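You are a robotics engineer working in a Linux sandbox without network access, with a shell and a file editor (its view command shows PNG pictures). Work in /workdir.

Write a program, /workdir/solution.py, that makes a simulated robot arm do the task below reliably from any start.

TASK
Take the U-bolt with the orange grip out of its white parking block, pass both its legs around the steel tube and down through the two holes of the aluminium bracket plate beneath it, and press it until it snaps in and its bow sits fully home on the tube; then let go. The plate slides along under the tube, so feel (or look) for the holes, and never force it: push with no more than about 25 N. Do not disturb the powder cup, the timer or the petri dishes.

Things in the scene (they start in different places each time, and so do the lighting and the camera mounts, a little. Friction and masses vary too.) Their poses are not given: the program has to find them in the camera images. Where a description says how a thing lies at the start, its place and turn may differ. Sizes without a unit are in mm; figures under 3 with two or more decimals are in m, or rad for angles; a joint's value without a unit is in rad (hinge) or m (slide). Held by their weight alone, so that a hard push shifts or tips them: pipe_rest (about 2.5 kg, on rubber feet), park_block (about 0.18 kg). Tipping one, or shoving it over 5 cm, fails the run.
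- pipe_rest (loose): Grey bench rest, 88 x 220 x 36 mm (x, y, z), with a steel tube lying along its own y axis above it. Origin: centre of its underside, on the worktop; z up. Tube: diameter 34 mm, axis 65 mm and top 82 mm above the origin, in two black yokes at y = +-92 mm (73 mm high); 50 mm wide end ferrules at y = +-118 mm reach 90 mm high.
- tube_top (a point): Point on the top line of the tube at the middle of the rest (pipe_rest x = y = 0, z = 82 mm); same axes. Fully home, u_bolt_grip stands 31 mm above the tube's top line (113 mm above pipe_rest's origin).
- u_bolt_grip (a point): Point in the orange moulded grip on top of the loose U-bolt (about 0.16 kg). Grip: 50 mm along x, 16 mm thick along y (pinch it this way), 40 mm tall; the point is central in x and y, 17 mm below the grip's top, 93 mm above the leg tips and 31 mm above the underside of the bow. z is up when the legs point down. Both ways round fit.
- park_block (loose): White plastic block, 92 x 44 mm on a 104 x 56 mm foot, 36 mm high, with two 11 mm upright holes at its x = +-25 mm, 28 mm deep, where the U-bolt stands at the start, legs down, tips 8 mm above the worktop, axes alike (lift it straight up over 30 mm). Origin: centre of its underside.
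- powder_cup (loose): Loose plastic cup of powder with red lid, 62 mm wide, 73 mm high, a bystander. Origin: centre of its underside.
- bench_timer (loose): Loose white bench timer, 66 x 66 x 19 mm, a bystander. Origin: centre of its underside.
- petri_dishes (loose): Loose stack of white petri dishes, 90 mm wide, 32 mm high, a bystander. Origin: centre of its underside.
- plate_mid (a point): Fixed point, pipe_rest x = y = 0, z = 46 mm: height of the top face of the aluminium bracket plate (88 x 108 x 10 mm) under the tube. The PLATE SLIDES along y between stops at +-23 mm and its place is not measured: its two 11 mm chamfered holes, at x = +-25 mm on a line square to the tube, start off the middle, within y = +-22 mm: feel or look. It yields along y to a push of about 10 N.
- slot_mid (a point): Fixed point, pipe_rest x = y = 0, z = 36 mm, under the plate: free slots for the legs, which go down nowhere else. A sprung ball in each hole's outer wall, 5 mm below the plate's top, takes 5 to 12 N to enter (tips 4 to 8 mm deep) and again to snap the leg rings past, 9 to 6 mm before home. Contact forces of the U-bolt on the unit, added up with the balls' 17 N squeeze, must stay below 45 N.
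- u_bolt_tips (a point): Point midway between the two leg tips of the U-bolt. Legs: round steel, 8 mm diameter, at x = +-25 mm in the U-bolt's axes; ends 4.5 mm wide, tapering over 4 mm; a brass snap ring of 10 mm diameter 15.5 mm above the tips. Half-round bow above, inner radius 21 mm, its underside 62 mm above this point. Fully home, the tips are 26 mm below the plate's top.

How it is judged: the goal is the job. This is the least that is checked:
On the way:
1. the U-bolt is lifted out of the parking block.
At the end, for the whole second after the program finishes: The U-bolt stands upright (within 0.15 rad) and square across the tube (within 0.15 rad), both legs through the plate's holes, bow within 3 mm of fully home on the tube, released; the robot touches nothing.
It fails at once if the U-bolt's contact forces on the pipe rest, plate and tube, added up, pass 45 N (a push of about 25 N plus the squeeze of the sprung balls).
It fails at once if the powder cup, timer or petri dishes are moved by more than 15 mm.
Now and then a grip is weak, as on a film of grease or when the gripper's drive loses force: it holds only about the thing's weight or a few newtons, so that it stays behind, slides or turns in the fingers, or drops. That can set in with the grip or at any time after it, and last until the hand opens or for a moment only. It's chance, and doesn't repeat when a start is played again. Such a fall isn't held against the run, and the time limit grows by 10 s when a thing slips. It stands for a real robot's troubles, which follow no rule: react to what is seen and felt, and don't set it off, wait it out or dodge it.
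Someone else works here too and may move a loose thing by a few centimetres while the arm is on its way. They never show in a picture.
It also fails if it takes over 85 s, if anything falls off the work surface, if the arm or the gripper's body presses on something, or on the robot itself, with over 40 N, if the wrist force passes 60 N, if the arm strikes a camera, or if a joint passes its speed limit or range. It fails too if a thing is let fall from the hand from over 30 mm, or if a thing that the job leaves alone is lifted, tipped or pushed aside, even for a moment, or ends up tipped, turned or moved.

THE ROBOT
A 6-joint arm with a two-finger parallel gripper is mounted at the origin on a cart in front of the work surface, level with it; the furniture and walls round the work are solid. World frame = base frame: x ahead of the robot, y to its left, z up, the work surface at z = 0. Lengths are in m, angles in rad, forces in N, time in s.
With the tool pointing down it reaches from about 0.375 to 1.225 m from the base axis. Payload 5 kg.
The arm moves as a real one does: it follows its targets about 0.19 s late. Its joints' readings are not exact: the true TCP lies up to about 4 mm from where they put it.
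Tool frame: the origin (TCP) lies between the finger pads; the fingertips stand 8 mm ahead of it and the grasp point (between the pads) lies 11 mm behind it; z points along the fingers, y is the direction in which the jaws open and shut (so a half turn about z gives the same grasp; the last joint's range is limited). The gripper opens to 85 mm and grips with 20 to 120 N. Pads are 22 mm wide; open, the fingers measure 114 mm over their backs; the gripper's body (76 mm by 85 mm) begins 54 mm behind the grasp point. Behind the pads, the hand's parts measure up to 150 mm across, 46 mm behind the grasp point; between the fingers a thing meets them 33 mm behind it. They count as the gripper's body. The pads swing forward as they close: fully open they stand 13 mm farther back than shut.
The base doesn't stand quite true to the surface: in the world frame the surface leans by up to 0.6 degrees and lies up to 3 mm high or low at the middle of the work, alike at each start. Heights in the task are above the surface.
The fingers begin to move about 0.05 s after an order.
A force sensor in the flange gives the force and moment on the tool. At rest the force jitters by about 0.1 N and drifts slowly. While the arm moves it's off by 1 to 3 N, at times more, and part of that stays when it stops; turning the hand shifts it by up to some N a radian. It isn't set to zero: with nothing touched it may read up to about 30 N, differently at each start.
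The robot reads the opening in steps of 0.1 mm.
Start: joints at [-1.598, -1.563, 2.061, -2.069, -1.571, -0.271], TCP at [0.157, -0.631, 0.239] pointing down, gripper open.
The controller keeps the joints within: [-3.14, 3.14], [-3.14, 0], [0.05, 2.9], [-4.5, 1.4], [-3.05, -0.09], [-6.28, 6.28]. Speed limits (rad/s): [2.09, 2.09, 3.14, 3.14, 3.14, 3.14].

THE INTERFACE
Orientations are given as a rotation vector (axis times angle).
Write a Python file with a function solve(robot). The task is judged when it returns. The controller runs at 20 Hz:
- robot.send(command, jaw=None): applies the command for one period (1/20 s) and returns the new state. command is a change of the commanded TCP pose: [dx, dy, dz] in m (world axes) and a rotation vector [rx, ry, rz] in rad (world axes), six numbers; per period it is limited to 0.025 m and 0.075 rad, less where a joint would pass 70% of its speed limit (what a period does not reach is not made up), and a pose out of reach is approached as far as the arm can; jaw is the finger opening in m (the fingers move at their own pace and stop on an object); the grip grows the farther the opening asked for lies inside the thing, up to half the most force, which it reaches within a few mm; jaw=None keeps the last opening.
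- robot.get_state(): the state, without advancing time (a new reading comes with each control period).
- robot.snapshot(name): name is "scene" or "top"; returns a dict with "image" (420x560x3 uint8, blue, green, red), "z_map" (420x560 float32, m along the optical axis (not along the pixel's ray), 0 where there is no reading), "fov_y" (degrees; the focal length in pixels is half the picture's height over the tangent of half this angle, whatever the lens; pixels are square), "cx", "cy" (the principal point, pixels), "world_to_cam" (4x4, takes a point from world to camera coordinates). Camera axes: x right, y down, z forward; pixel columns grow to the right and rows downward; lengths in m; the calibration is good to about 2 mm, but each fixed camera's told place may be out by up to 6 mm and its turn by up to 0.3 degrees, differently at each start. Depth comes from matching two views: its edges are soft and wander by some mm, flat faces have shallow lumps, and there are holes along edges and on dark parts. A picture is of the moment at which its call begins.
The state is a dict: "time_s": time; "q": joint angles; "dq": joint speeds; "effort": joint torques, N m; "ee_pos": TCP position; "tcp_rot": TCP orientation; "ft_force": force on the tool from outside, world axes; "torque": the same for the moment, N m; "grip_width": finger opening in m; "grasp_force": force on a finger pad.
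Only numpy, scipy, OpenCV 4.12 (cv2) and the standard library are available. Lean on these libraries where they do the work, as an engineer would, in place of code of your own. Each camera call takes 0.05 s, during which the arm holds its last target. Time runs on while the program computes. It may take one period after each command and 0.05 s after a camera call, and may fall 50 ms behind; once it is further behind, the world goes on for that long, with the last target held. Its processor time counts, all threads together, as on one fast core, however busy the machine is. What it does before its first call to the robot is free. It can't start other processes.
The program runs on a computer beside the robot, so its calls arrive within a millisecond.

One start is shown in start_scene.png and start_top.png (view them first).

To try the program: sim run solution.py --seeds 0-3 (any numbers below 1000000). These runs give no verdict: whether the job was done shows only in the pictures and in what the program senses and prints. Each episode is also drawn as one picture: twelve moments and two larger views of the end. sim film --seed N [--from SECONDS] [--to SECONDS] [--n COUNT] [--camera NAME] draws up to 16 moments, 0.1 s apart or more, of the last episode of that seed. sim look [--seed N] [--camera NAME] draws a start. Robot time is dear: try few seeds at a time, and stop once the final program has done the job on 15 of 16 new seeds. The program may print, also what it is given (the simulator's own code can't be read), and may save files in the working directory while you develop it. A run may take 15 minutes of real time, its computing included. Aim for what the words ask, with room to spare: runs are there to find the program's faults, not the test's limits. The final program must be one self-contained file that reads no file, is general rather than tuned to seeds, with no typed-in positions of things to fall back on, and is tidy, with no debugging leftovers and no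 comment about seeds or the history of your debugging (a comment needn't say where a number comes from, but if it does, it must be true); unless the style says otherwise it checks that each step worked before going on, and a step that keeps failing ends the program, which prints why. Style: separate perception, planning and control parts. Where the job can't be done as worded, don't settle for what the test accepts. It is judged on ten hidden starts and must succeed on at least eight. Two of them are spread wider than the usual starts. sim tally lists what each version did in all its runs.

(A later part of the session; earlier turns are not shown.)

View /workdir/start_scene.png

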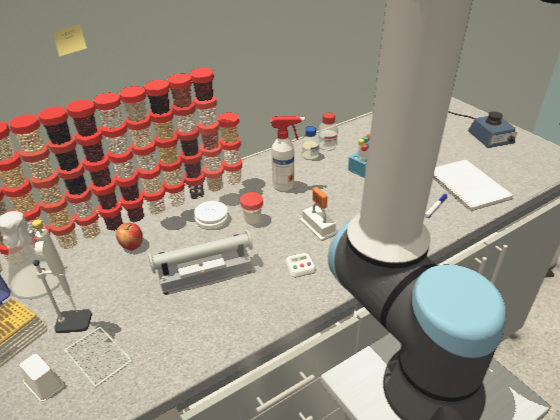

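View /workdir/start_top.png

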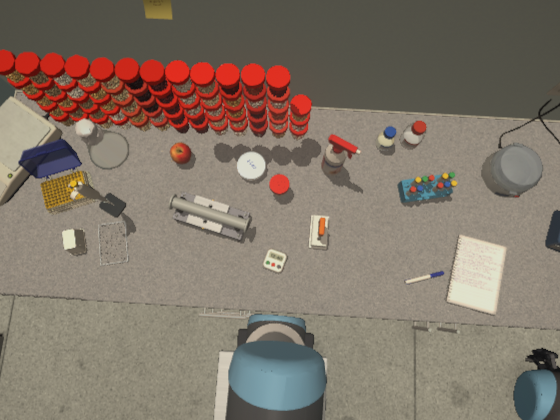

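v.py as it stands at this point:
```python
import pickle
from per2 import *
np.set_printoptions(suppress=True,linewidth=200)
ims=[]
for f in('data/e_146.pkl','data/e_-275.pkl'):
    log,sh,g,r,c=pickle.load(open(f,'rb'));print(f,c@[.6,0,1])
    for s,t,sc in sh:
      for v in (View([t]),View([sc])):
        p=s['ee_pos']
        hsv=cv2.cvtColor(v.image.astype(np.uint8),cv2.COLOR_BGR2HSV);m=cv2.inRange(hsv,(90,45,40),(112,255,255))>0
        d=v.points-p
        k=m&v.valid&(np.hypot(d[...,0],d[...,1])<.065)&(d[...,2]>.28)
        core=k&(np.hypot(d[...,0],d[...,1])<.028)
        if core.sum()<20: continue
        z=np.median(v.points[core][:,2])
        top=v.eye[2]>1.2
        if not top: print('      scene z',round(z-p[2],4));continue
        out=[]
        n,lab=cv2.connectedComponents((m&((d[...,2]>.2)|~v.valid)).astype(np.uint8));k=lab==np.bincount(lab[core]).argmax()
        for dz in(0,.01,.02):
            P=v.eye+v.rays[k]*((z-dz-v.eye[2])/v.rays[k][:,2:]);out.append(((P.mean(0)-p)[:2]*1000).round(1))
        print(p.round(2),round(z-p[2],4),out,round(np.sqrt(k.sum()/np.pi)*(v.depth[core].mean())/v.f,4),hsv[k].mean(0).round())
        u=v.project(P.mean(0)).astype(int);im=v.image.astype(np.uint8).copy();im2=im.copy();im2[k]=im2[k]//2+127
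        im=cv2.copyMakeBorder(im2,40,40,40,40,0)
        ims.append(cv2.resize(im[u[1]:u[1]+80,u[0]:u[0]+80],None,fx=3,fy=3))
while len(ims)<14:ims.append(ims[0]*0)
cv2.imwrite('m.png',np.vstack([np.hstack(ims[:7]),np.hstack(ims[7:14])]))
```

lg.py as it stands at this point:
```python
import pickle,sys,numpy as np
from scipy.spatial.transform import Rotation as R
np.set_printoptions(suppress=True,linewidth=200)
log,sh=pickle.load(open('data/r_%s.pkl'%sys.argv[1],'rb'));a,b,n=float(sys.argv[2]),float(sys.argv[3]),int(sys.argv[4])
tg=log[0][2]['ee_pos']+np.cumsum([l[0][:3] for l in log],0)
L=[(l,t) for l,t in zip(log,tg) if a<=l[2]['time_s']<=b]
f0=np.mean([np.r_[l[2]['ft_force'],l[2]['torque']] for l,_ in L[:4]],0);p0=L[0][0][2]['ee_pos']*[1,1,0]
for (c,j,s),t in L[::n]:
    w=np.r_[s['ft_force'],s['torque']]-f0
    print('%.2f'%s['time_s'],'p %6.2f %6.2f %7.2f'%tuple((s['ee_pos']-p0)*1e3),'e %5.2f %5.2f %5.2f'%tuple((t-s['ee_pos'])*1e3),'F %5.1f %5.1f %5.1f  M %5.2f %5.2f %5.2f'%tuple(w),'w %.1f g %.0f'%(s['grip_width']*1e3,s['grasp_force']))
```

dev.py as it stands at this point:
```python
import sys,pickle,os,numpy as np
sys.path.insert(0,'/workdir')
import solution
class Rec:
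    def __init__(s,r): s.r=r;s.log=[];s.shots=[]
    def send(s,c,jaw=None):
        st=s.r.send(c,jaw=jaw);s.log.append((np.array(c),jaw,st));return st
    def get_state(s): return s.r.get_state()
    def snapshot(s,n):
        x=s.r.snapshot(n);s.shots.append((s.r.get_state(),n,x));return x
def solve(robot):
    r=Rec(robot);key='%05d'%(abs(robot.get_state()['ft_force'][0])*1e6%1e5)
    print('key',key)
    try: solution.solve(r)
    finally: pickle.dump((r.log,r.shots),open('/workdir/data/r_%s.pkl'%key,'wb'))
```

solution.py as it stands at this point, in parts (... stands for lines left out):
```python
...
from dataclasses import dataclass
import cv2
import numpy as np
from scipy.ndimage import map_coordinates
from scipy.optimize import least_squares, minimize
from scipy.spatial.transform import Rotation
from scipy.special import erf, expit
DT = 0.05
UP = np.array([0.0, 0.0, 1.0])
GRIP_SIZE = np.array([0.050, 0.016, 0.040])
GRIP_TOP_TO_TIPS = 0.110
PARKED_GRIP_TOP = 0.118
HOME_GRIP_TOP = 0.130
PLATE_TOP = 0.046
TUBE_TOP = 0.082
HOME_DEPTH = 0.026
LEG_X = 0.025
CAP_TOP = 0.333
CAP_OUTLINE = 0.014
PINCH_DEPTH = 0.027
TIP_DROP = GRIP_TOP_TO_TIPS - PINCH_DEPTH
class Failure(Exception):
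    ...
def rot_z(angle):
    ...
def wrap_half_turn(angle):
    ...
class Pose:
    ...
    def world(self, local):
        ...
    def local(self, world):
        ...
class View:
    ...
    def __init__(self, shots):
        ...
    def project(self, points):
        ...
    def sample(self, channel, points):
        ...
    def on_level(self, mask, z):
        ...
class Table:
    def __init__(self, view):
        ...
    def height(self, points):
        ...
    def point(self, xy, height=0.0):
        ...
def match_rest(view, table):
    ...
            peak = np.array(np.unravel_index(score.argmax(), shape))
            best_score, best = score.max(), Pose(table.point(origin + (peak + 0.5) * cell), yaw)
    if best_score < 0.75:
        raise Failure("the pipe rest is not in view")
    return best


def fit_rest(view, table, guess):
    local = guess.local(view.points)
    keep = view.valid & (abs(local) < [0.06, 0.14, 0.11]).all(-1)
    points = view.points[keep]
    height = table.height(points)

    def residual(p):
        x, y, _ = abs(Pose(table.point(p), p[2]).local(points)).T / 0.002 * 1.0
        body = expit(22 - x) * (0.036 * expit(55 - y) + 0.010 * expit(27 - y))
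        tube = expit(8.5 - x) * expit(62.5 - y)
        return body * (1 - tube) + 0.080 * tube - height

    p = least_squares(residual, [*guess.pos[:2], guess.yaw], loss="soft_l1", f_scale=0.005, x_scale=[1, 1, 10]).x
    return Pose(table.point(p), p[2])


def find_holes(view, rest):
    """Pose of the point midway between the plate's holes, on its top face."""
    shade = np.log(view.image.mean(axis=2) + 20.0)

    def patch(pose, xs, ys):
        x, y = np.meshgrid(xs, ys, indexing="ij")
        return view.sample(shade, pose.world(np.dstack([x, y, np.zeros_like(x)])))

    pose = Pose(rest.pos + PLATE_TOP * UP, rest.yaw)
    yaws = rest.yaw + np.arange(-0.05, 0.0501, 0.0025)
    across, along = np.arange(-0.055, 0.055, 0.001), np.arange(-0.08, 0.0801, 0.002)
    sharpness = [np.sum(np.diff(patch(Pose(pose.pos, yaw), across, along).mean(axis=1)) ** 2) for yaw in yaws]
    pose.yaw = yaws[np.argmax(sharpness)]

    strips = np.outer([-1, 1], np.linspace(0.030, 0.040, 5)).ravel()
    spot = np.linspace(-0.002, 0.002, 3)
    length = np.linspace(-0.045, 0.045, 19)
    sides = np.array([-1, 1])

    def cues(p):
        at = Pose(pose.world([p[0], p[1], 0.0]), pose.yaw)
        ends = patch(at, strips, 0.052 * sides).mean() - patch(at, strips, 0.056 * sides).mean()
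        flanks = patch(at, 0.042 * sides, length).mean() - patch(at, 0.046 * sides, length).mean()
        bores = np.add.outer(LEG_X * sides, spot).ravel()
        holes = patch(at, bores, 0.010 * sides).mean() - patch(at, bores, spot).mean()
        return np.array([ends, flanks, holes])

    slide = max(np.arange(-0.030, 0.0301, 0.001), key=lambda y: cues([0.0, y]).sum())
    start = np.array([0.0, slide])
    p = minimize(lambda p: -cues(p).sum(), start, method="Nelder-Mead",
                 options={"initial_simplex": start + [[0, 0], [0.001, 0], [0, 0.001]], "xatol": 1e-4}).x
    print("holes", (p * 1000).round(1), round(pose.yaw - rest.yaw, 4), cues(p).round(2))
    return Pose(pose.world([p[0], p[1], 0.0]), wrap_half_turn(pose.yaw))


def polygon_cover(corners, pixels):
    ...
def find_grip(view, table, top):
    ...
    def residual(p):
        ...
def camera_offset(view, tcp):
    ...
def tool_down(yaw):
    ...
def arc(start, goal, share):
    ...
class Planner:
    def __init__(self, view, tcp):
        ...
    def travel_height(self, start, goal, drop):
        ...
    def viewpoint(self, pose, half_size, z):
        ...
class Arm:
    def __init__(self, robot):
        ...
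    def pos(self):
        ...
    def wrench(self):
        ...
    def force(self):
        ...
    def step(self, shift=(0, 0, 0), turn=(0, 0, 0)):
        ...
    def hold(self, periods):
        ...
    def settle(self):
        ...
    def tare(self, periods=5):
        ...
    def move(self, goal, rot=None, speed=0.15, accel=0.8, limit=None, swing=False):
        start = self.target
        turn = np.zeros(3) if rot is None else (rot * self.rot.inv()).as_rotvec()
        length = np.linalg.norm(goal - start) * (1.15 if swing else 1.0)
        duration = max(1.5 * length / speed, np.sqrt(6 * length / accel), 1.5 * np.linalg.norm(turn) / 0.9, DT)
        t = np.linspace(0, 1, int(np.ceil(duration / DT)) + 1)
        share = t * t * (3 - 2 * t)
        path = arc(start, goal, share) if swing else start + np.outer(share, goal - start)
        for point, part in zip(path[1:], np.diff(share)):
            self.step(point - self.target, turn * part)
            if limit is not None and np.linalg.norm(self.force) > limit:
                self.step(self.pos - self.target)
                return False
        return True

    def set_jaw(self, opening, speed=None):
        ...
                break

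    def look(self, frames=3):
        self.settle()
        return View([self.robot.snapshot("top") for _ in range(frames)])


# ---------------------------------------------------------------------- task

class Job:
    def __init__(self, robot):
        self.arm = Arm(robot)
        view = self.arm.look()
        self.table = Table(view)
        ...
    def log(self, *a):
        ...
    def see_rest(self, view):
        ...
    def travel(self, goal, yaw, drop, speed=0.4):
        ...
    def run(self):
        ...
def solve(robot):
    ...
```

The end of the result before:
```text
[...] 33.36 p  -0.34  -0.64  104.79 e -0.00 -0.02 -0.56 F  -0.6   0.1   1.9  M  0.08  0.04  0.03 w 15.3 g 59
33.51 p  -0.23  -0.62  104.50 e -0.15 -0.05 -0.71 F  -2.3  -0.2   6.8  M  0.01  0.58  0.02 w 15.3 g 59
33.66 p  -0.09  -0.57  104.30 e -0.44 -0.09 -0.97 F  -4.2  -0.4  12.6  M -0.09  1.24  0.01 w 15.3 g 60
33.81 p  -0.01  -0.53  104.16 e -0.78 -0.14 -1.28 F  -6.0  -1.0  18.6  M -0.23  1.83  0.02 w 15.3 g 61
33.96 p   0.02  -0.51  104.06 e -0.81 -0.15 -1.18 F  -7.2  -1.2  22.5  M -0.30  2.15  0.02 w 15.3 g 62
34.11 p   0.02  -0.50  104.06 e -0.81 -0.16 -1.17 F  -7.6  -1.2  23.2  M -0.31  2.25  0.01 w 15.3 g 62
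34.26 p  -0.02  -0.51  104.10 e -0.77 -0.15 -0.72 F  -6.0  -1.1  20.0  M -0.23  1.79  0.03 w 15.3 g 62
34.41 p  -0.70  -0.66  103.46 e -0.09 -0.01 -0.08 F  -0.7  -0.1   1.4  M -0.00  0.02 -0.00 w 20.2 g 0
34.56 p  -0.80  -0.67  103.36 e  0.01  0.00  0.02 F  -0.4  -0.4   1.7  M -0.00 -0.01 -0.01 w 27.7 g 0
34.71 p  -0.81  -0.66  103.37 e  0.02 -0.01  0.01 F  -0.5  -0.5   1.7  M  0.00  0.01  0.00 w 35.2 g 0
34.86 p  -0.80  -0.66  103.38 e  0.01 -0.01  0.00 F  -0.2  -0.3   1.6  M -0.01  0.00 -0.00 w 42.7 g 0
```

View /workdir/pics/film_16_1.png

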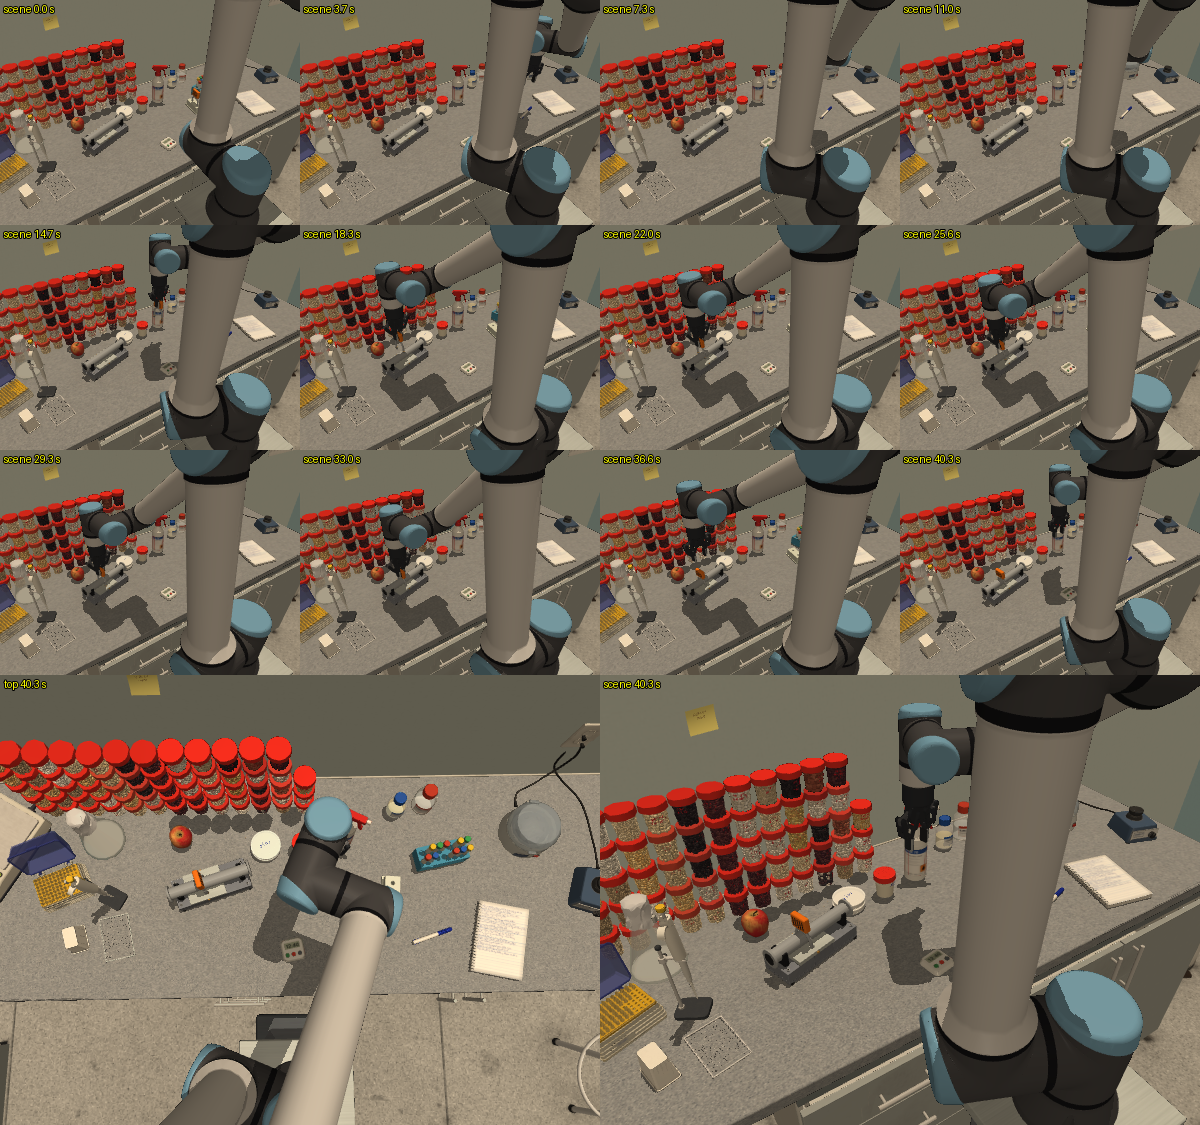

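```bash
cd /workdir; python3 - <<'E'
s=open('solution.py').read()
s=s.replace('''def find_holes(view, rest):''','''def fit_block(view, table, guess):
    local = guess.local(view.points)
    height = table.height(view.points)
    keep = view.valid & (abs(local[..., :2]) < [0.065, 0.045]).all(-1) & (height < 0.045)
    points, height = view.points[keep], height[keep]

    def residual(p):
        x, y, _ = abs(Pose(table.point(p), p[2]).local(points)).T
        return 0.030 * soft_box(x, y, 0.092, 0.044) + 0.006 * soft_box(x, y, 0.104, 0.056) - height

    p = least_squares(residual, [*guess.pos[:2], guess.yaw], loss="soft_l1", f_scale=0.005, x_scale=[1, 1, 20]).x
    return Pose(table.point(p), p[2])


def find_holes(view, rest):''')
s=s.replace('''def fit_rest(view''','''def soft_box(x, y, length, width):
    return expit((length / 2 - x) / 0.002) * expit((width / 2 - y) / 0.002)


def fit_rest(view''')
s=s.replace('''.T / 0.002 * 1.0
        body = expit(22 - x) * (0.036 * expit(55 - y) + 0.010 * expit(27 - y))
        tube = expit(8.5 - x) * expit(62.5 - y)
''','''.T
        body = 0.036 * soft_box(x, y, 0.088, 0.220) + 0.010 * soft_box(x, y, 0.088, 0.108)
        tube = soft_box(x, y, 0.034, 0.250)
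''')
s=s.replace('''    print("holes", (p * 1000).round(1), round(pose.yaw - rest.yaw, 4), cues(p).round(2))\n''','')
i=s.index('# ---------------------------------------------------------------------- task')
s=s[:i]+'''
    def press(self, floor, push):
        """Go down under force control, yielding sideways. True if stopped by something, False at the floor."""
        heights = []
        while self.pos[2] > floor:
            force, most = self.force, push(self.pos[2])
            heights.append(self.pos[2])
            if force[2] > most - 2.5 and len(heights) > 7 and heights[-7] - heights[-1] < 0.0003:
                return True
            if len(heights) > 300:
                return True
            side = np.sign(force[:2]) * np.clip(abs(force[:2]) - 0.7, 0, 6) * 0.0005
            self.step(np.r_[side, -np.clip(0.00028 * (most - force[2]), -0.01, 0.005)] * DT)
        return False

    def unload(self):
        for _ in range(20):
            if self.force[2] < 4:
                break
            self.step([0, 0, 0.000015 * self.force[2]])
        self.hold(3)

    def touch(self, direction, reach, threshold=2.0):
        """Move until something resists; the place where it did, or None."""
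        start, before = self.target, self.hold(3)[:3]
        while (self.target - start) @ direction < reach:
            self.step(0.006 * DT * direction)
            if (before - self.force) @ direction > threshold:
                place = self.pos
                self.step((place - self.target) @ direction * direction)
                return place
        return None


# ---------------------------------------------------------------------- task

class Job:
    def __init__(self, robot):
        self.arm = Arm(robot)
        view = self.arm.look()
        self.table = Table(view)
        self.planner = Planner(view, self.arm.pos)
        self.grip = find_grip(view, self.table, PARKED_GRIP_TOP)
        self.see_rest(view)
        self.log("grip", self.grip)

    def log(self, *a):
        print(round(self.arm.state["time_s"], 2), *[(np.round(x.pos * 1000, 1).tolist(), round(float(x.yaw), 3)) if isinstance(x, Pose) else x for x in a])

    def see_rest(self, view):
        self.rest = fit_rest(view, self.table, match_rest(view, self.table))
        self.holes = find_holes(view, self.rest)
        self.log("holes", self.holes)

    def travel(self, goal, yaw, drop, speed=0.4):
        arm = self.arm
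        z = max(self.planner.travel_height(arm.target, goal, drop), goal[2])
        if arm.target[2] < z:
            arm.move(np.r_[arm.target[:2], z])
        arm.move(np.r_[goal[:2], z], tool_down(yaw), speed=speed, swing=True)

    def holding(self):
        return abs(self.arm.state["grip_width"] - GRIP_SIZE[1]) < 0.003

    def check_hold(self):
        if not self.holding():
            raise Failure("the U-bolt is not in the fingers")

    def pinch(self):
        self.arm.set_jaw(0.008, speed=0.03)
        self.check_hold()

    def pick(self):
        arm = self.arm
        self.travel(self.planner.viewpoint(self.grip, (0.055, 0.05), 0.18), self.grip.yaw, 0.02)
        view = arm.look()
        self.grip = find_grip(view, self.table, PARKED_GRIP_TOP)
        block = fit_block(view, self.table, self.grip)
        self.log("grip", self.grip, "in block", block.local(self.grip.pos).round(4), round(block.yaw - self.grip.yaw, 3))
        top = self.grip.world([0, self.grip.local(block.pos)[1], 0])
        arm.jaw = 0.070
        self.travel(top + 0.03 * UP, self.grip.yaw, 0.01)
        arm.move(top + 0.025 * UP)
        offset = camera_offset(arm.look(2), arm.pos)
        self.log("offset", offset.round(4))
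        top = top - offset
        arm.move(top + 0.015 * UP)
        arm.tare()
        if not arm.move(top - PINCH_DEPTH * UP, speed=0.04, limit=5):
            raise Failure("the fingers met something on the way down")
        arm.set_jaw(0.036)
        arm.tare()
        self.pinch()
        self.log("closed", arm.hold(2).round(2), arm.state["grip_width"], round(arm.state["grasp_force"]))
        arm.move(arm.target + 0.05 * UP, speed=0.06, accel=0.3, limit=12)
        arm.settle()
        self.log("lifted", arm.hold(4).round(2), arm.state["grip_width"], round(arm.state["grasp_force"]))
        self.check_hold()

    def carry(self):
        arm = self.arm
        self.travel(self.planner.viewpoint(self.holes, (0.055, 0.13), 0.215), self.holes.yaw, TIP_DROP + 0.02, 0.3)
        self.check_hold()
        self.see_rest(arm.look())
        above = self.holes.pos + (TUBE_TOP - PLATE_TOP + TIP_DROP + 0.008) * UP
        self.travel(above + 0.025 * UP, self.holes.yaw, TIP_DROP + 0.005, 0.3)
        arm.move(above + 0.01 * UP)
        offset = camera_offset(arm.look(2), arm.pos)
        self.log("offset", offset.round(4))
        self.check_hold()
        arm.move(above - offset)
        return Pose(self.holes.pos - offset + TIP_DROP * UP, self.holes.yaw)

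    def captive(self, mouth):
        arm = self.arm
        arm.unload()
        start = arm.target
        arm.move(start + 0.001 * UP)
        caught = arm.touch(rot_z(mouth.yaw)[:, 1], 0.008) is not None
        arm.move(start, speed=0.02)
        return caught

    def insert(self, mouth):
        arm = self.arm
        arm.tare()
        if arm.move(mouth.pos + 0.001 * UP, speed=0.012, limit=3):
            self.check_hold()
        for attempt in range(3):
            stopped = arm.press(mouth.pos[2] - 0.032, lambda z: 13 if mouth.pos[2] - z > 0.0225 else 17)
            depth = mouth.pos[2] - arm.pos[2]
            self.log("pressed", stopped, (mouth.local(arm.pos) * 1000).round(1), arm.force.round(1), round(arm.state["grasp_force"]))
            self.check_hold()
            if stopped:
                if attempt == 0 and depth > 0.0225:
                    return
                c = self.captive(mouth)
                self.log("captive", c)
                if c:
                    return
                raise Failure("missed")
            arm.set_jaw(0.026, speed=0.05)
            arm.move(arm.target + 0.012 * UP)
            self.pinch()

    def run(self):
        arm = self.arm
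        for _ in range(3):
            try:
                self.pick()
                break
            except Failure as f:
                self.log(f)
                arm.set_jaw(0.07)
                arm.move(arm.target + 0.05 * UP)
        self.insert(self.carry())
        arm.unload()
        arm.set_jaw(0.06, speed=0.06)
        arm.move(arm.target + 0.07 * UP)
        self.travel(self.planner.viewpoint(self.holes, (0.055, 0.13), 0.20), self.holes.yaw, 0.01)
        view = arm.look()
        self.see_rest(view)
        g = find_grip(view, self.table, HOME_GRIP_TOP)
        self.log("end", self.holes.local(g.pos).round(4), round(g.yaw - self.holes.yaw, 3))


def solve(robot):
    try:
        Job(robot).run()
    except Failure as failure:
        print("Stopped:", failure)
'''
s=s.replace('''range(frames)])


\n    def press''','''range(frames)])

    def press''')
s=s.replace('''        t = np.linspace(0, 1, int(np.ceil(duration / DT)) + 1)
        share = t * t * (3 - 2 * t)
''','''        t = np.linspace(0, 1, int(np.ceil(duration / DT)) + 1)
        share = t * t * (3 - 2 * t)
        if speed < 0.02:
            share = np.linspace(0, 1, int(np.ceil(length / speed / DT)) + 1)
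''').replace("arm.move(mouth.pos + 0.001 * UP, speed=0.012","arm.move(mouth.pos + 0.001 * UP, speed=0.010")
open('solution.py','w').write(s)
d=open('dev.py').read()
d=d.replace("    try: solution.solve(r)\n","    try:\n        solution.solve(r)\n        r.snapshot('scene');r.snapshot('top')\n")
open('dev.py','w').write(d)
E
sim run dev.py --seeds 0-7 | grep -v drawn
```

```text
seed 0: ran (39.65 s, 1.25 s of it while the program computed)
  peaks (forces smoothed over 0.04 s; joint_speed as a share of its limit): {'wrist_N': 11.34, 'joint_speed': 0.27}
  printed:
    key 78435
    grip height 0.1148
    0.0 holes ([578.8, -258.4, 48.1], -0.347)
    0.0 grip ([557.5, 146.9, 120.4], 0.235)
    grip height 0.1144
    3.89 grip ([556.2, 153.2, 120.4], 0.238) in block [-0.0012  0.0044  0.118 ] 0.02
    6.24 offset [0.0017 0.0018 0.0031]
    10.79 closed [-0.07 -0.21  1.21  0.    0.03  0.  ] 0.0154 59
    12.89 lifted [ 0.22  0.48 -2.48  0.02 -0.01 -0.01] 0.015300000000000001 58
    18.04 holes ([578.8, -258.2, 48.1], -0.347)
    20.8 offset [0.0029 0.0029 0.003 ]
    33.3 pressed True [  0.5  -1.  -25.4] [-3.   2.  13.6] 60
    37.75 holes ([578.2, -259.4, 48.1], -0.346)
    grip height 0.1259
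    37.75 end [-0.0011 -0.0027  0.084 ] -0.005
seed 1: ran (37.39 s, 1.24 s of it while the program computed)
  peaks (forces smoothed over 0.04 s; joint_speed as a share of its limit): {'wrist_N': 11.95, 'joint_speed': 0.21}
  printed:
    key 20087
    grip height 0.1128
    0.0 holes ([587.7, 262.5, 45.7], 0.31)
    0.0 grip ([559.9, -275.8, 115.8], -0.084)
    grip height 0.1133
    3.07 grip ([559.3, -283.7, 115.8], -0.088) in block [ 0.0027 -0.008   0.118 ] -0.079
    5.31 offset [-0.0034  0.0084 -0.0028]
    9.86 closed [-0.37  0.25  1.05  0.09  0.09  0.  ] 0.015300000000000001 59
    11.86 lifted [ 0.08 -0.16 -2.6   0.01  0.02 -0.01] 0.015300000000000001 58
    14.86 holes ([587.7, 262.5, 45.7], 0.309)
    17.95 offset [-0.0053  0.0074 -0.0014]
    30.7 pressed True [ -0.4   0.6 -26.2] [-4.   0.1 13.1] 60
    35.5 holes ([587.0, 263.6, 45.7], 0.31)
    grip height 0.1281
    35.5 end [-0.0005  0.0029  0.0841] 0.008
seed 2: ran (41.14 s, 1.19 s of it while the program computed)
  peaks (forces smoothed over 0.04 s; joint_speed as a share of its limit): {'wrist_N': 12.47, 'joint_speed': 0.28}; upsets: ['pipe_rest was moved 19 mm at 2.8 s']
  printed:
    key 34049
    grip height 0.1143
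    0.0 holes ([589.4, -222.6, 49.1], -0.293)
    0.0 grip ([656.1, 270.3, 122.0], -0.431)
    grip height 0.1132
    4.5 grip ([659.4, 276.6, 122.0], -0.428) in block [-0.002   0.0068  0.118 ] -0.074
    6.85 offset [0.0024 0.0027 0.0048]
    11.45 closed [-0.19 -0.11  1.13  0.03  0.12 -0.01] 0.0154 59
    13.4 lifted [-0.08 -0.15 -2.05  0.01 -0.01 -0.  ] 0.015300000000000001 58
    19.25 holes ([605.9, -231.3, 49.0], -0.294)
    21.94 offset [0.0042 0.0033 0.0035]
    34.69 pressed True [  0.3  -0.1 -26.2] [-3.   2.5 13.1] 60
    39.24 holes ([605.7, -231.2, 49.0], -0.295)
    grip height 0.1276
    39.24 end [-0.0001  0.0048  0.084 ] 0.006
seed 3: ran (31.57 s, 0.88 s of it while the program computed)
  peaks (forces smoothed over 0.04 s; joint_speed as a share of its limit): {'wrist_N': 17.68, 'joint_speed': 0.24}; upsets: ['pipe_rest was moved 25 mm at 15.6 s']
  printed:
    key 87635
    grip height 0.1144
    0.0 holes ([438.3, 254.3, 44.3], 0.057)
    0.0 grip ([436.9, -185.7, 117.9], -0.355)
    grip height 0.116
    2.68 grip ([434.6, -192.5, 118.0], -0.346) in block [-0.0032 -0.0077  0.118 ] 0.018
    4.92 offset [ 0.0006 -0.0006  0.002 ]
    9.47 closed [-0.59  0.5   2.05  0.15  0.15  0.01] 0.0154 59
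    11.42 lifted [-0.27  0.02 -1.94  0.   -0.    0.  ] 0.0154 58
    14.12 holes ([438.3, 254.3, 44.3], 0.057)
    17.38 offset [-0.0013 -0.0019 -0.0004]
    27.43 pressed True [-6.8  0.5 -0.8] [-4.7 -1.5 17.9] 61
    30.18 captive False
    Stopped: missed
seed 4: ran (40.1 s, 1.15 s of it while the program computed)
  peaks (forces smoothed over 0.04 s; joint_speed as a share of its limit): {'wrist_N': 14.13, 'joint_speed': 0.28}
  printed:
    key 58362
    grip height 0.1141
    0.0 holes ([530.6, -87.4, 38.2], -0.3)
    0.0 grip ([590.8, 314.7, 109.8], -0.312)
    grip height 0.1144
    4.61 grip ([588.3, 307.9, 109.9], -0.322) in block [ 0.0008 -0.0071  0.118 ] -0.02
    6.98 offset [-0.0045  0.0036 -0.0079]
    11.43 closed [-0.61 -0.01  1.57 -0.05  0.16 -0.01] 0.0154 58
    13.43 lifted [-0.63  0.44 -1.94  0.01  0.01 -0.  ] 0.015300000000000001 58
    18.63 holes ([530.6, -87.4, 38.2], -0.301)
    21.37 offset [-0.0052  0.0036 -0.0071]
    33.62 pressed True [  0.   -0.1 -25.6] [-4.   2.5 14.7] 61
    38.22 holes ([530.6, -87.2, 38.2], -0.302)
    grip height 0.128
    38.22 end [-0.001  -0.0016  0.084 ] -0.004
seed 5: ran (36.52 s, 1.22 s of it while the program computed)
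  peaks (forces smoothed over 0.04 s; joint_speed as a share of its limit): {'wrist_N': 11.96, 'joint_speed': 0.23}
  printed:
    key 18960
    grip height 0.1153
    0.0 holes ([580.7, 185.2, 47.7], -0.153)
    0.0 grip ([559.4, -266.5, 119.4], -0.482)
    grip height 0.1151
    2.85 grip ([558.2, -269.5, 119.4], -0.484) in block [-0.0013 -0.0011  0.118 ] 0.038
    5.01 offset [-0.0027  0.0033 -0.0004]
    9.51 closed [-0.37  0.43  1.63  0.12  0.15  0.  ] 0.015300000000000001 58
    11.46 lifted [ 0.38 -0.05 -1.62 -0.01 -0.03 -0.01] 0.015300000000000001 58
    14.16 holes ([580.7, 185.2, 47.7], -0.155)
    17.24 offset [-0.0033  0.0005 -0.0003]
    29.89 pressed True [ -0.9   0.1 -26.1] [-4.4 -0.1 13.2] 60
    34.64 holes ([580.8, 186.1, 47.7], -0.155)
    grip height 0.1255
    34.64 end [0.     0.0065 0.084 ] 0.01
seed 6: ran (39.78 s, 1.13 s of it while the program computed)
  peaks (forces smoothed over 0.04 s; joint_speed as a share of its limit): {'wrist_N': 13.73, 'joint_speed': 0.28}
  printed:
    key 91765
    grip height 0.1148
    0.0 holes ([553.2, -187.0, 50.7], -0.09)
    0.0 grip ([553.9, 199.5, 121.4], -0.158)
    grip height 0.1143
    4.13 grip ([555.4, 206.2, 121.4], -0.167) in block [1.00e-04 5.10e-03 1.18e-01] 0.011
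    6.45 offset [-0.0035  0.0004  0.0035]
    11.0 closed [-0.62 -0.06  1.77 -0.04  0.18 -0.01] 0.015300000000000001 59
    12.9 lifted [-0.08  0.2  -1.15  0.01  0.01 -0.01] 0.015300000000000001 58
    18.05 holes ([553.3, -187.0, 50.7], -0.088)
    20.77 offset [-0.0006  0.0019  0.0044]
    33.37 pressed True [  0.4  -0.1 -26.1] [-3.4  2.4 14.3] 60
    37.92 holes ([553.4, -187.6, 50.7], -0.089)
    grip height 0.1272
    37.92 end [-0.0002 -0.0034  0.0839] 0.002
seed 7: ran (38.29 s, 1.14 s of it while the program computed)
  peaks (forces smoothed over 0.04 s; joint_speed as a share of its limit): {'wrist_N': 13.52, 'joint_speed': 0.27}
  printed:
    key 55152
    grip height 0.1135
    0.0 holes ([460.2, 293.6, 44.9], -0.19)
    0.0 grip ([568.7, -253.8, 116.3], 0.32)
    grip height 0.1132
    3.63 grip ([571.2, -260.2, 116.3], 0.315) in block [ 0.0004 -0.0064  0.118 ] 0.017
    5.88 offset [-0.0001  0.0021 -0.0004]
    10.38 closed [-0.69  0.67  2.05  0.18  0.19  0.01] 0.0154 59
    12.43 lifted [ 0.09  0.11 -2.29 -0.01 -0.    0.  ] 0.015300000000000001 58
    15.38 holes ([460.2, 293.6, 44.9], -0.191)
    18.64 offset [-0.0033  0.0013 -0.0002]
    31.59 pressed True [  0.6  -0.2 -26.1] [-3.5 -1.4 14.9] 61
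    36.44 holes ([460.3, 294.5, 44.9], -0.19)
    grip height 0.128
    36.44 end [-0.0008  0.0035  0.084 ] 0.005
8 run
```

```bash
cd /workdir; cat > v.py <<'E'
import pickle,numpy as np,cv2
np.set_printoptions(suppress=True,linewidth=200)
for k,t,p in(('34049',2.8,[.589,-.235,0]),('87635',15.6,[.438,.243,0])):
    log,sh=pickle.load(open('data/r_%s.pkl'%k,'rb'))
    for c,j,s in log[::2]:
        if abs(s['time_s']-t)<.7: d=s['ee_pos']-p;print(k,round(s['time_s'],2),s['ee_pos'].round(3),np.linalg.norm(d).round(3),np.linalg.norm(d[:2]).round(3))
ims=[]
for k in '78435 20087 34049 87635 58362 18960 91765 55152'.split():
    log,sh=pickle.load(open('data/r_%s.pkl'%k,'rb'))
    ims.append(np.hstack([sh[i][2]['image'][110:330,110:460] for i in(3,6,8,11)]))
cv2.imwrite('m.png',np.vstack(ims))
E
python3 v.py
```

View /workdir/m.png

```text
34049 2.1 [ 0.417 -0.486  0.22 ] 0.375 0.304
34049 2.2 [ 0.443 -0.461  0.217] 0.346 0.269
34049 2.3 [ 0.468 -0.434  0.215] 0.317 0.233
34049 2.4 [ 0.491 -0.405  0.212] 0.289 0.196
34049 2.5 [ 0.513 -0.374  0.21 ] 0.263 0.159
34049 2.6 [ 0.533 -0.343  0.207] 0.24 0.122
34049 2.7 [ 0.551 -0.311  0.205] 0.222 0.085
34049 2.8 [ 0.567 -0.278  0.202] 0.208 0.048
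34049 2.9 [ 0.581 -0.245  0.2  ] 0.2 0.013
34049 3.0 [ 0.592 -0.212  0.198] 0.199 0.023
34049 3.1 [ 0.601 -0.18   0.195] 0.203 0.057
34049 3.2 [ 0.609 -0.149  0.193] 0.213 0.089
34049 3.3 [ 0.614 -0.119  0.191] 0.225 0.119
34049 3.4 [ 0.618 -0.091  0.189] 0.24 0.147
87635 14.97 [ 0.502 -0.069  0.244] 0.401 0.318
87635 15.07 [ 0.503 -0.059  0.243] 0.393 0.309
87635 15.18 [ 0.505 -0.045  0.241] 0.381 0.296
87635 15.28 [ 0.506 -0.028  0.239] 0.368 0.279
87635 15.38 [ 0.507 -0.009  0.236] 0.352 0.261
87635 15.47 [0.506 0.013 0.233] 0.334 0.24
87635 15.57 [0.505 0.037 0.23 ] 0.316 0.217
87635 15.68 [0.503 0.061 0.227] 0.298 0.193
87635 15.78 [0.499 0.086 0.223] 0.279 0.168
87635 15.88 [0.494 0.111 0.22 ] 0.262 0.143
87635 15.97 [0.488 0.136 0.216] 0.246 0.118
87635 16.07 [0.481 0.159 0.213] 0.233 0.094
87635 16.18 [0.473 0.181 0.21 ] 0.222 0.072
87635 16.27 [0.465 0.2   0.207] 0.213 0.051
```

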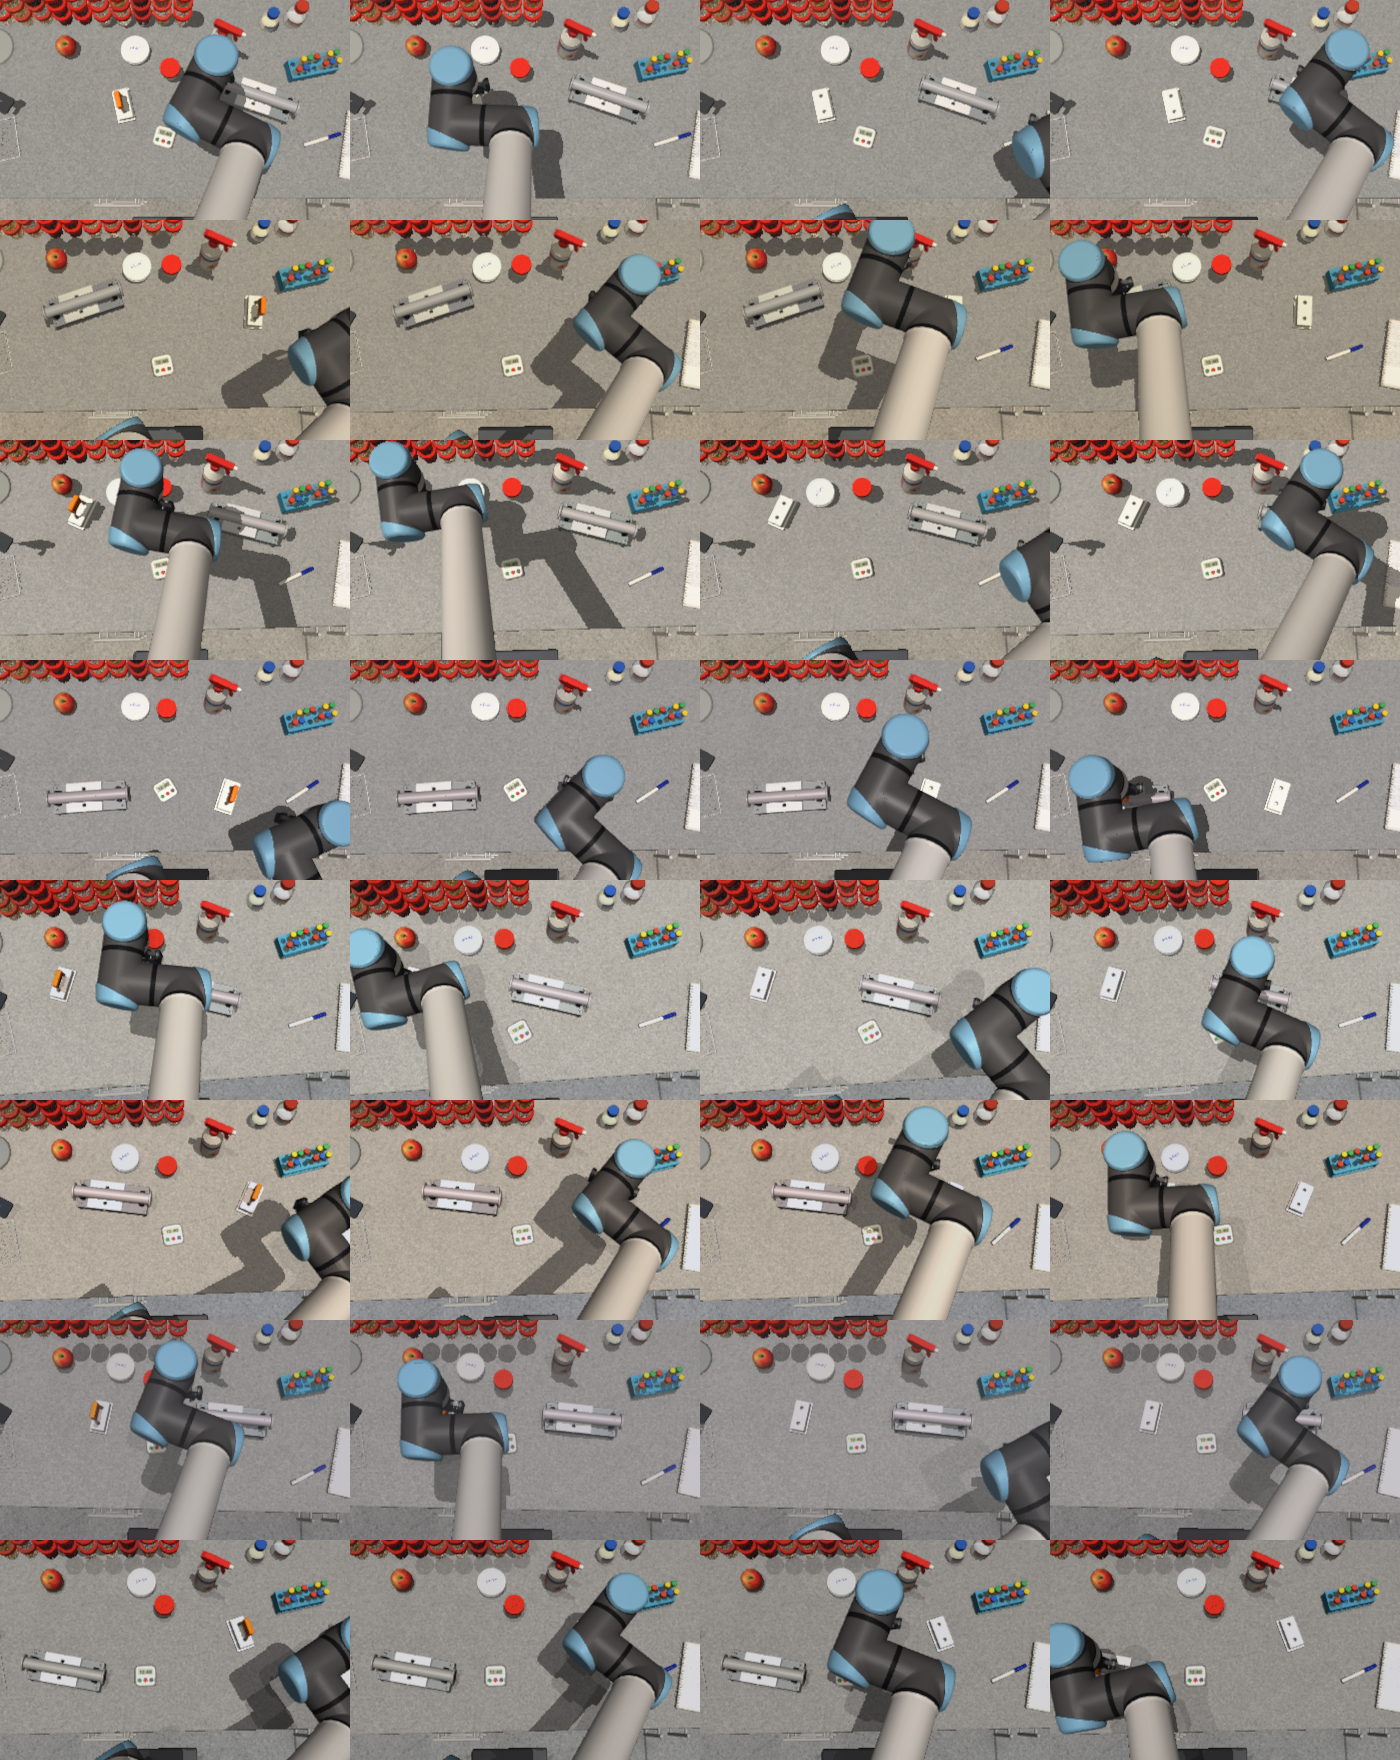

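```bash
cd /workdir; cat > v.py <<'E'
import pickle
from solution import *
ims=[]
for k in '78435 20087 34049 58362 18960 91765 55152'.split():
    log,sh=pickle.load(open('data/r_%s.pkl'%k,'rb'))
    v=View([s[2] for s in sh[-5:-2]]);t=Table(View([s[2] for s in sh[:3]]));h=find_holes(v,fit_rest(v,t,match_rest(v,t)))
    col=[]
    for vv in (v,View([sh[-2][2]])):
        c=vv.project(h.pos+.04*UP);S=6
        M=np.float32([[S,0,120-S*c[0]],[0,S,150-S*c[1]]]);im=cv2.warpAffine(vv.image,M,(240,300),flags=cv2.INTER_CUBIC).clip(0,255).astype(np.uint8)
        for p in [[x,y,.084] for x in(-.025,.025) for y in(-.008,.008)]+[[.025,0,0],[-.025,0,0]]:
            q=M@np.r_[vv.project(h.world(p)),1];cv2.circle(im,tuple(q.round().astype(int).tolist()),2,(255,0,0),-1)
        col.append(im)
    ims.append(np.vstack(col))
cv2.imwrite('m.png',np.hstack(ims))
E
python3 v.py; python3 lg.py 18960 21.5 32 3
```

View /workdir/m.png

```text
21.54 p   0.00   0.00  144.04 e  0.10 -0.00 -1.65 F   0.1   0.1  -0.1  M  0.01  0.01 -0.01 w 15.3 g 58
21.69 p  -0.01   0.00  142.55 e  0.12 -0.00 -1.64 F   0.1   0.1  -0.0  M  0.00 -0.01 -0.01 w 15.3 g 58
21.84 p  -0.01  -0.00  141.07 e  0.11 -0.00 -1.64 F  -0.1   0.3  -0.1  M  0.00  0.01  0.01 w 15.3 g 58
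21.99 p  -0.01  -0.00  139.60 e  0.11 -0.00 -1.66 F  -0.3   0.1   0.1  M -0.00  0.01  0.00 w 15.3 g 58
22.14 p  -0.01   0.01  138.11 e  0.11 -0.01 -1.65 F  -0.3   0.4  -0.2  M  0.01  0.02  0.02 w 15.3 g 58
22.29 p  -0.02   0.00  136.62 e  0.12 -0.01 -1.64 F  -0.2   0.7  -0.3  M  0.02  0.01 -0.00 w 15.3 g 58
22.44 p  -0.01  -0.01  135.12 e  0.12  0.00 -1.63 F  -0.1   0.1   0.3  M  0.01  0.01  0.02 w 15.3 g 58
22.59 p  -0.01  -0.00  133.66 e  0.12 -0.00 -1.64 F  -0.7   0.0   0.0  M -0.00  0.03  0.02 w 15.3 g 58
22.74 p  -0.02  -0.00  132.30 e  0.12  0.00 -0.99 F  -0.3   0.4  -0.3  M  0.01  0.02  0.00 w 15.3 g 58
22.89 p  -0.03  -0.00  131.38 e  0.13 -0.00 -0.77 F  -0.2   0.5  -0.2  M  0.01  0.01  0.00 w 15.3 g 58
23.04 p  -0.02   0.01  130.63 e  0.12 -0.01 -0.73 F  -0.1   0.2  -0.3  M  0.00  0.00  0.01 w 15.3 g 58
23.19 p  -0.01   0.01  129.92 e  0.11 -0.01 -0.73 F  -0.3   0.3  -0.2  M -0.00  0.01  0.02 w 15.3 g 58
23.34 p  -0.01   0.00  129.21 e  0.11 -0.01 -0.72 F  -0.5   0.3   0.0  M  0.01  0.03  0.02 w 15.3 g 58
23.49 p  -0.01   0.01  128.50 e  0.12 -0.01 -0.70 F  -0.5  -0.0  -0.0  M  0.00  0.02  0.01 w 15.3 g 58
23.64 p  -0.02  -0.00  127.82 e  0.12 -0.00 -0.72 F  -0.4  -0.1  -0.1  M  0.01  0.04  0.03 w 15.3 g 58
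23.79 p  -0.02   0.00  127.11 e  0.12 -0.00 -0.71 F  -0.9  -0.2   0.4  M  0.01  0.16  0.02 w 15.3 g 58
23.94 p  -0.05   0.03  126.42 e  0.14 -0.04 -0.68 F  -1.6  -0.1   1.1  M  0.07  0.41  0.02 w 15.3 g 58
24.09 p  -0.10   0.04  125.74 e  0.11 -0.05 -0.64 F  -2.7   0.2   2.0  M  0.17  0.75  0.03 w 15.3 g 59
24.24 p  -0.24   0.07  125.08 e  0.09 -0.08 -0.58 F  -3.4   0.3   2.4  M  0.24  1.01  0.04 w 15.3 g 59
24.39 p  -0.36   0.08  124.49 e  0.03 -0.08 -0.57 F  -3.3   0.6   3.4  M  0.24  0.99  0.03 w 15.3 g 59
24.54 p  -0.49   0.08  123.95 e -0.03 -0.08 -0.60 F  -2.9   0.8   3.4  M  0.28  0.88  0.04 w 15.3 g 59
24.69 p  -0.60   0.08  123.42 e -0.06 -0.08 -0.63 F  -2.3   0.7   2.7  M  0.28  0.67  0.04 w 15.3 g 59
24.84 p  -0.74   0.08  122.84 e -0.01 -0.07 -0.64 F  -1.4   0.4   1.5  M  0.23  0.43  0.03 w 15.3 g 59
24.99 p  -0.69   0.06  122.42 e -0.13 -0.06 -0.77 F  -2.5   0.2   5.5  M  0.12  0.77  0.01 w 15.3 g 59
25.14 p  -0.72   0.07  121.92 e -0.19 -0.07 -0.75 F  -1.1   0.3   4.5  M  0.17  0.37  0.02 w 15.3 g 59
25.29 p  -0.72   0.06  121.46 e -0.20 -0.06 -0.81 F  -1.1   0.4   3.5  M  0.16  0.27  0.03 w 15.3 g 59
25.44 p  -0.80   0.05  120.90 e -0.13 -0.05 -0.79 F  -0.8   0.3   3.1  M  0.12  0.19  0.03 w 15.3 g 59
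25.59 p  -0.90   0.01  120.25 e -0.03 -0.01 -0.73 F  -1.1  -0.1   2.2  M -0.02  0.18  0.02 w 15.3 g 59
25.74 p  -0.94  -0.01  119.65 e -0.00  0.01 -0.73 F  -1.0  -0.3   2.6  M -0.11  0.18  0.03 w 15.3 g 59
25.89 p  -0.95  -0.02  119.04 e  0.00  0.02 -0.74 F  -0.8  -0.5   2.3  M -0.20  0.14  0.03 w 15.3 g 59
26.04 p  -0.94  -0.03  118.44 e -0.00  0.03 -0.75 F  -0.8  -0.6   2.4  M -0.23  0.20  0.00 w 15.3 g 59
26.19 p  -0.93  -0.02  117.84 e -0.01  0.02 -0.74 F  -0.8  -0.7   1.6  M -0.25  0.18  0.01 w 15.3 g 59
26.34 p  -0.97  -0.04  117.21 e  0.03  0.04 -0.72 F  -0.6  -0.6   1.8  M -0.24  0.17  0.01 w 15.3 g 59
26.49 p  -0.97  -0.04  116.60 e  0.02  0.04 -0.74 F  -0.3  -0.6   1.8  M -0.28  0.17  0.01 w 15.3 g 59
26.64 p  -0.98  -0.05  115.96 e  0.03  0.05 -0.72 F  -0.6  -0.5   1.3  M -0.27  0.16  0.01 w 15.3 g 59
26.79 p  -0.97  -0.05  115.35 e  0.02  0.05 -0.73 F  -1.2  -0.4   2.2  M -0.26  0.18  0.01 w 15.3 g 59
26.94 p  -0.97  -0.04  114.74 e  0.01  0.04 -0.71 F  -1.0  -0.4   2.3  M -0.26  0.20  0.01 w 15.3 g 59
27.09 p  -0.91  -0.03  114.20 e -0.05  0.03 -0.76 F  -0.7  -0.3   3.1  M -0.21  0.23  0.01 w 15.3 g 59
27.24 p  -0.85  -0.02  113.68 e -0.11  0.02 -0.80 F  -0.9  -0.2   4.4  M -0.13  0.27  0.02 w 15.3 g 59
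27.39 p  -0.82   0.01  113.18 e -0.15 -0.01 -0.80 F  -1.3   0.3   4.9  M  0.01  0.28  0.01 w 15.3 g 59
27.54 p  -0.84   0.05  112.65 e -0.16 -0.05 -0.77 F  -1.0   0.7   4.3  M  0.16  0.26  0.02 w 15.3 g 59
27.69 p  -0.89   0.07  112.10 e -0.11 -0.05 -0.75 F  -0.8   0.9   3.4  M  0.28  0.18  0.01 w 15.3 g 59
27.84 p  -0.92   0.07  111.55 e -0.09 -0.04 -0.76 F  -0.8   1.1   2.5  M  0.33  0.12  0.02 w 15.3 g 59
27.99 p  -0.95   0.12  110.97 e -0.06 -0.05 -0.78 F  -0.4   0.9   2.5  M  0.34  0.10  0.02 w 15.3 g 59
28.14 p  -0.97   0.16  110.37 e -0.04 -0.06 -0.75 F  -0.9   1.3   1.8  M  0.40  0.09  0.02 w 15.3 g 59
28.29 p  -0.99   0.19  109.76 e -0.01 -0.04 -0.78 F  -0.3   0.9   1.6  M  0.32  0.06  0.02 w 15.3 g 59
28.44 p  -1.01   0.22  109.11 e  0.00 -0.05 -0.75 F  -0.4   0.9   1.9  M  0.31  0.06  0.02 w 15.3 g 59
28.59 p  -1.06   0.23  108.44 e  0.05 -0.03 -0.73 F  -0.3   0.9  -0.2  M  0.25 -0.01  0.01 w 15.3 g 59
28.74 p  -1.09   0.22  107.78 e  0.09 -0.01 -0.58 F  -0.5   0.7   0.6  M  0.14 -0.01  0.02 w 15.3 g 58
28.89 p  -1.06   0.23  107.26 e  0.05 -0.02 -0.55 F  -0.7   0.4   0.7  M  0.11  0.05  0.03 w 15.3 g 59
29.04 p  -1.01   0.25  106.82 e  0.00 -0.03 -0.59 F  -0.5   0.4   0.8  M  0.11  0.07  0.02 w 15.3 g 59
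29.19 p  -1.00   0.25  106.34 e -0.00 -0.04 -0.59 F  -1.0   0.4   2.5  M  0.14  0.09  0.02 w 15.3 g 59
29.34 p  -0.98   0.25  105.89 e -0.03 -0.03 -0.58 F  -0.9   0.5   1.8  M  0.19  0.11  0.03 w 15.3 g 59
29.49 p  -0.99   0.26  105.43 e -0.02 -0.04 -0.56 F  -0.9   0.4   2.9  M  0.16  0.11  0.02 w 15.3 g 59
29.64 p  -0.89   0.26  105.11 e -0.13 -0.04 -0.63 F  -2.3   0.3   6.6  M  0.09  0.56  0.03 w 15.3 g 59
29.79 p  -0.76   0.26  104.95 e -0.43 -0.04 -0.66 F  -4.2   0.1  11.1  M  0.03  1.05  0.03 w 15.3 g 60
29.94 p  -0.76   0.27  104.91 e -0.59 -0.05 -0.44 F  -4.4  -0.1  13.3  M  0.00  1.14  0.03 w 15.3 g 60
30.09 p  -0.87   0.27  105.02 e -0.48 -0.05  0.00 F  -1.5   0.5   7.8  M  0.11  0.28  0.02 w 15.3 g 60
30.24 p  -1.11   0.28  105.17 e -0.25 -0.06  0.13 F   0.1   0.5   2.4  M  0.24 -0.19  0.02 w 15.3 g 59
30.39 p  -1.27   0.26  105.26 e -0.08 -0.04  0.04 F   0.3   1.0   1.0  M  0.25 -0.22  0.02 w 15.3 g 59
30.54 p  -1.37   0.25  105.26 e  0.01 -0.03  0.03 F  -0.3   0.2   1.4  M -0.00  0.03  0.04 w 18.2 g 0
30.69 p  -1.36   0.23  105.29 e  0.01 -0.01  0.00 F  -0.6   0.1   1.4  M -0.00  0.03  0.02 w 27.1 g 0
30.84 p  -1.38   0.23  105.29 e  0.02 -0.01  0.01 F  -0.5  -0.0   1.4  M -0.01  0.03  0.01 w 36.1 g 0
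30.99 p  -1.35   0.22  105.30 e -0.00 -0.00 -0.01 F  -0.5   0.1   1.3  M -0.00  0.02  0.02 w 45.1 g 0
31.14 p  -1.36   0.22  105.29 e  0.00 -0.00  0.00 F  -0.6   0.4   1.4  M  0.00  0.02  0.02 w 54.1 g 0
31.29 p  -1.36   0.22  105.30 e  0.00 -0.00 -0.00 F  -0.5   0.2   1.5  M  0.01  0.03  0.01 w 60.0 g 0
31.44 p  -1.38   0.23  105.38 e  0.03 -0.01  3.31 F  -0.2   0.1   1.3  M -0.00  0.02  0.02 w 60.0 g 0
31.59 p  -1.52   0.20  109.26 e  0.17  0.02 14.18 F  -0.7  -0.4   0.2  M -0.05 -0.00  0.02 w 60.0 g 0
31.74 p  -1.43   0.20  121.80 e  0.08  0.02 22.00 F   0.1  -0.5   0.4  M -0.03 -0.00  0.02 w 60.0 g 0
31.89 p  -1.23   0.23  140.21 e -0.12 -0.01 22.81 F  -0.5  -0.5   0.9  M -0.05  0.00  0.02 w 60.0 g 0
```

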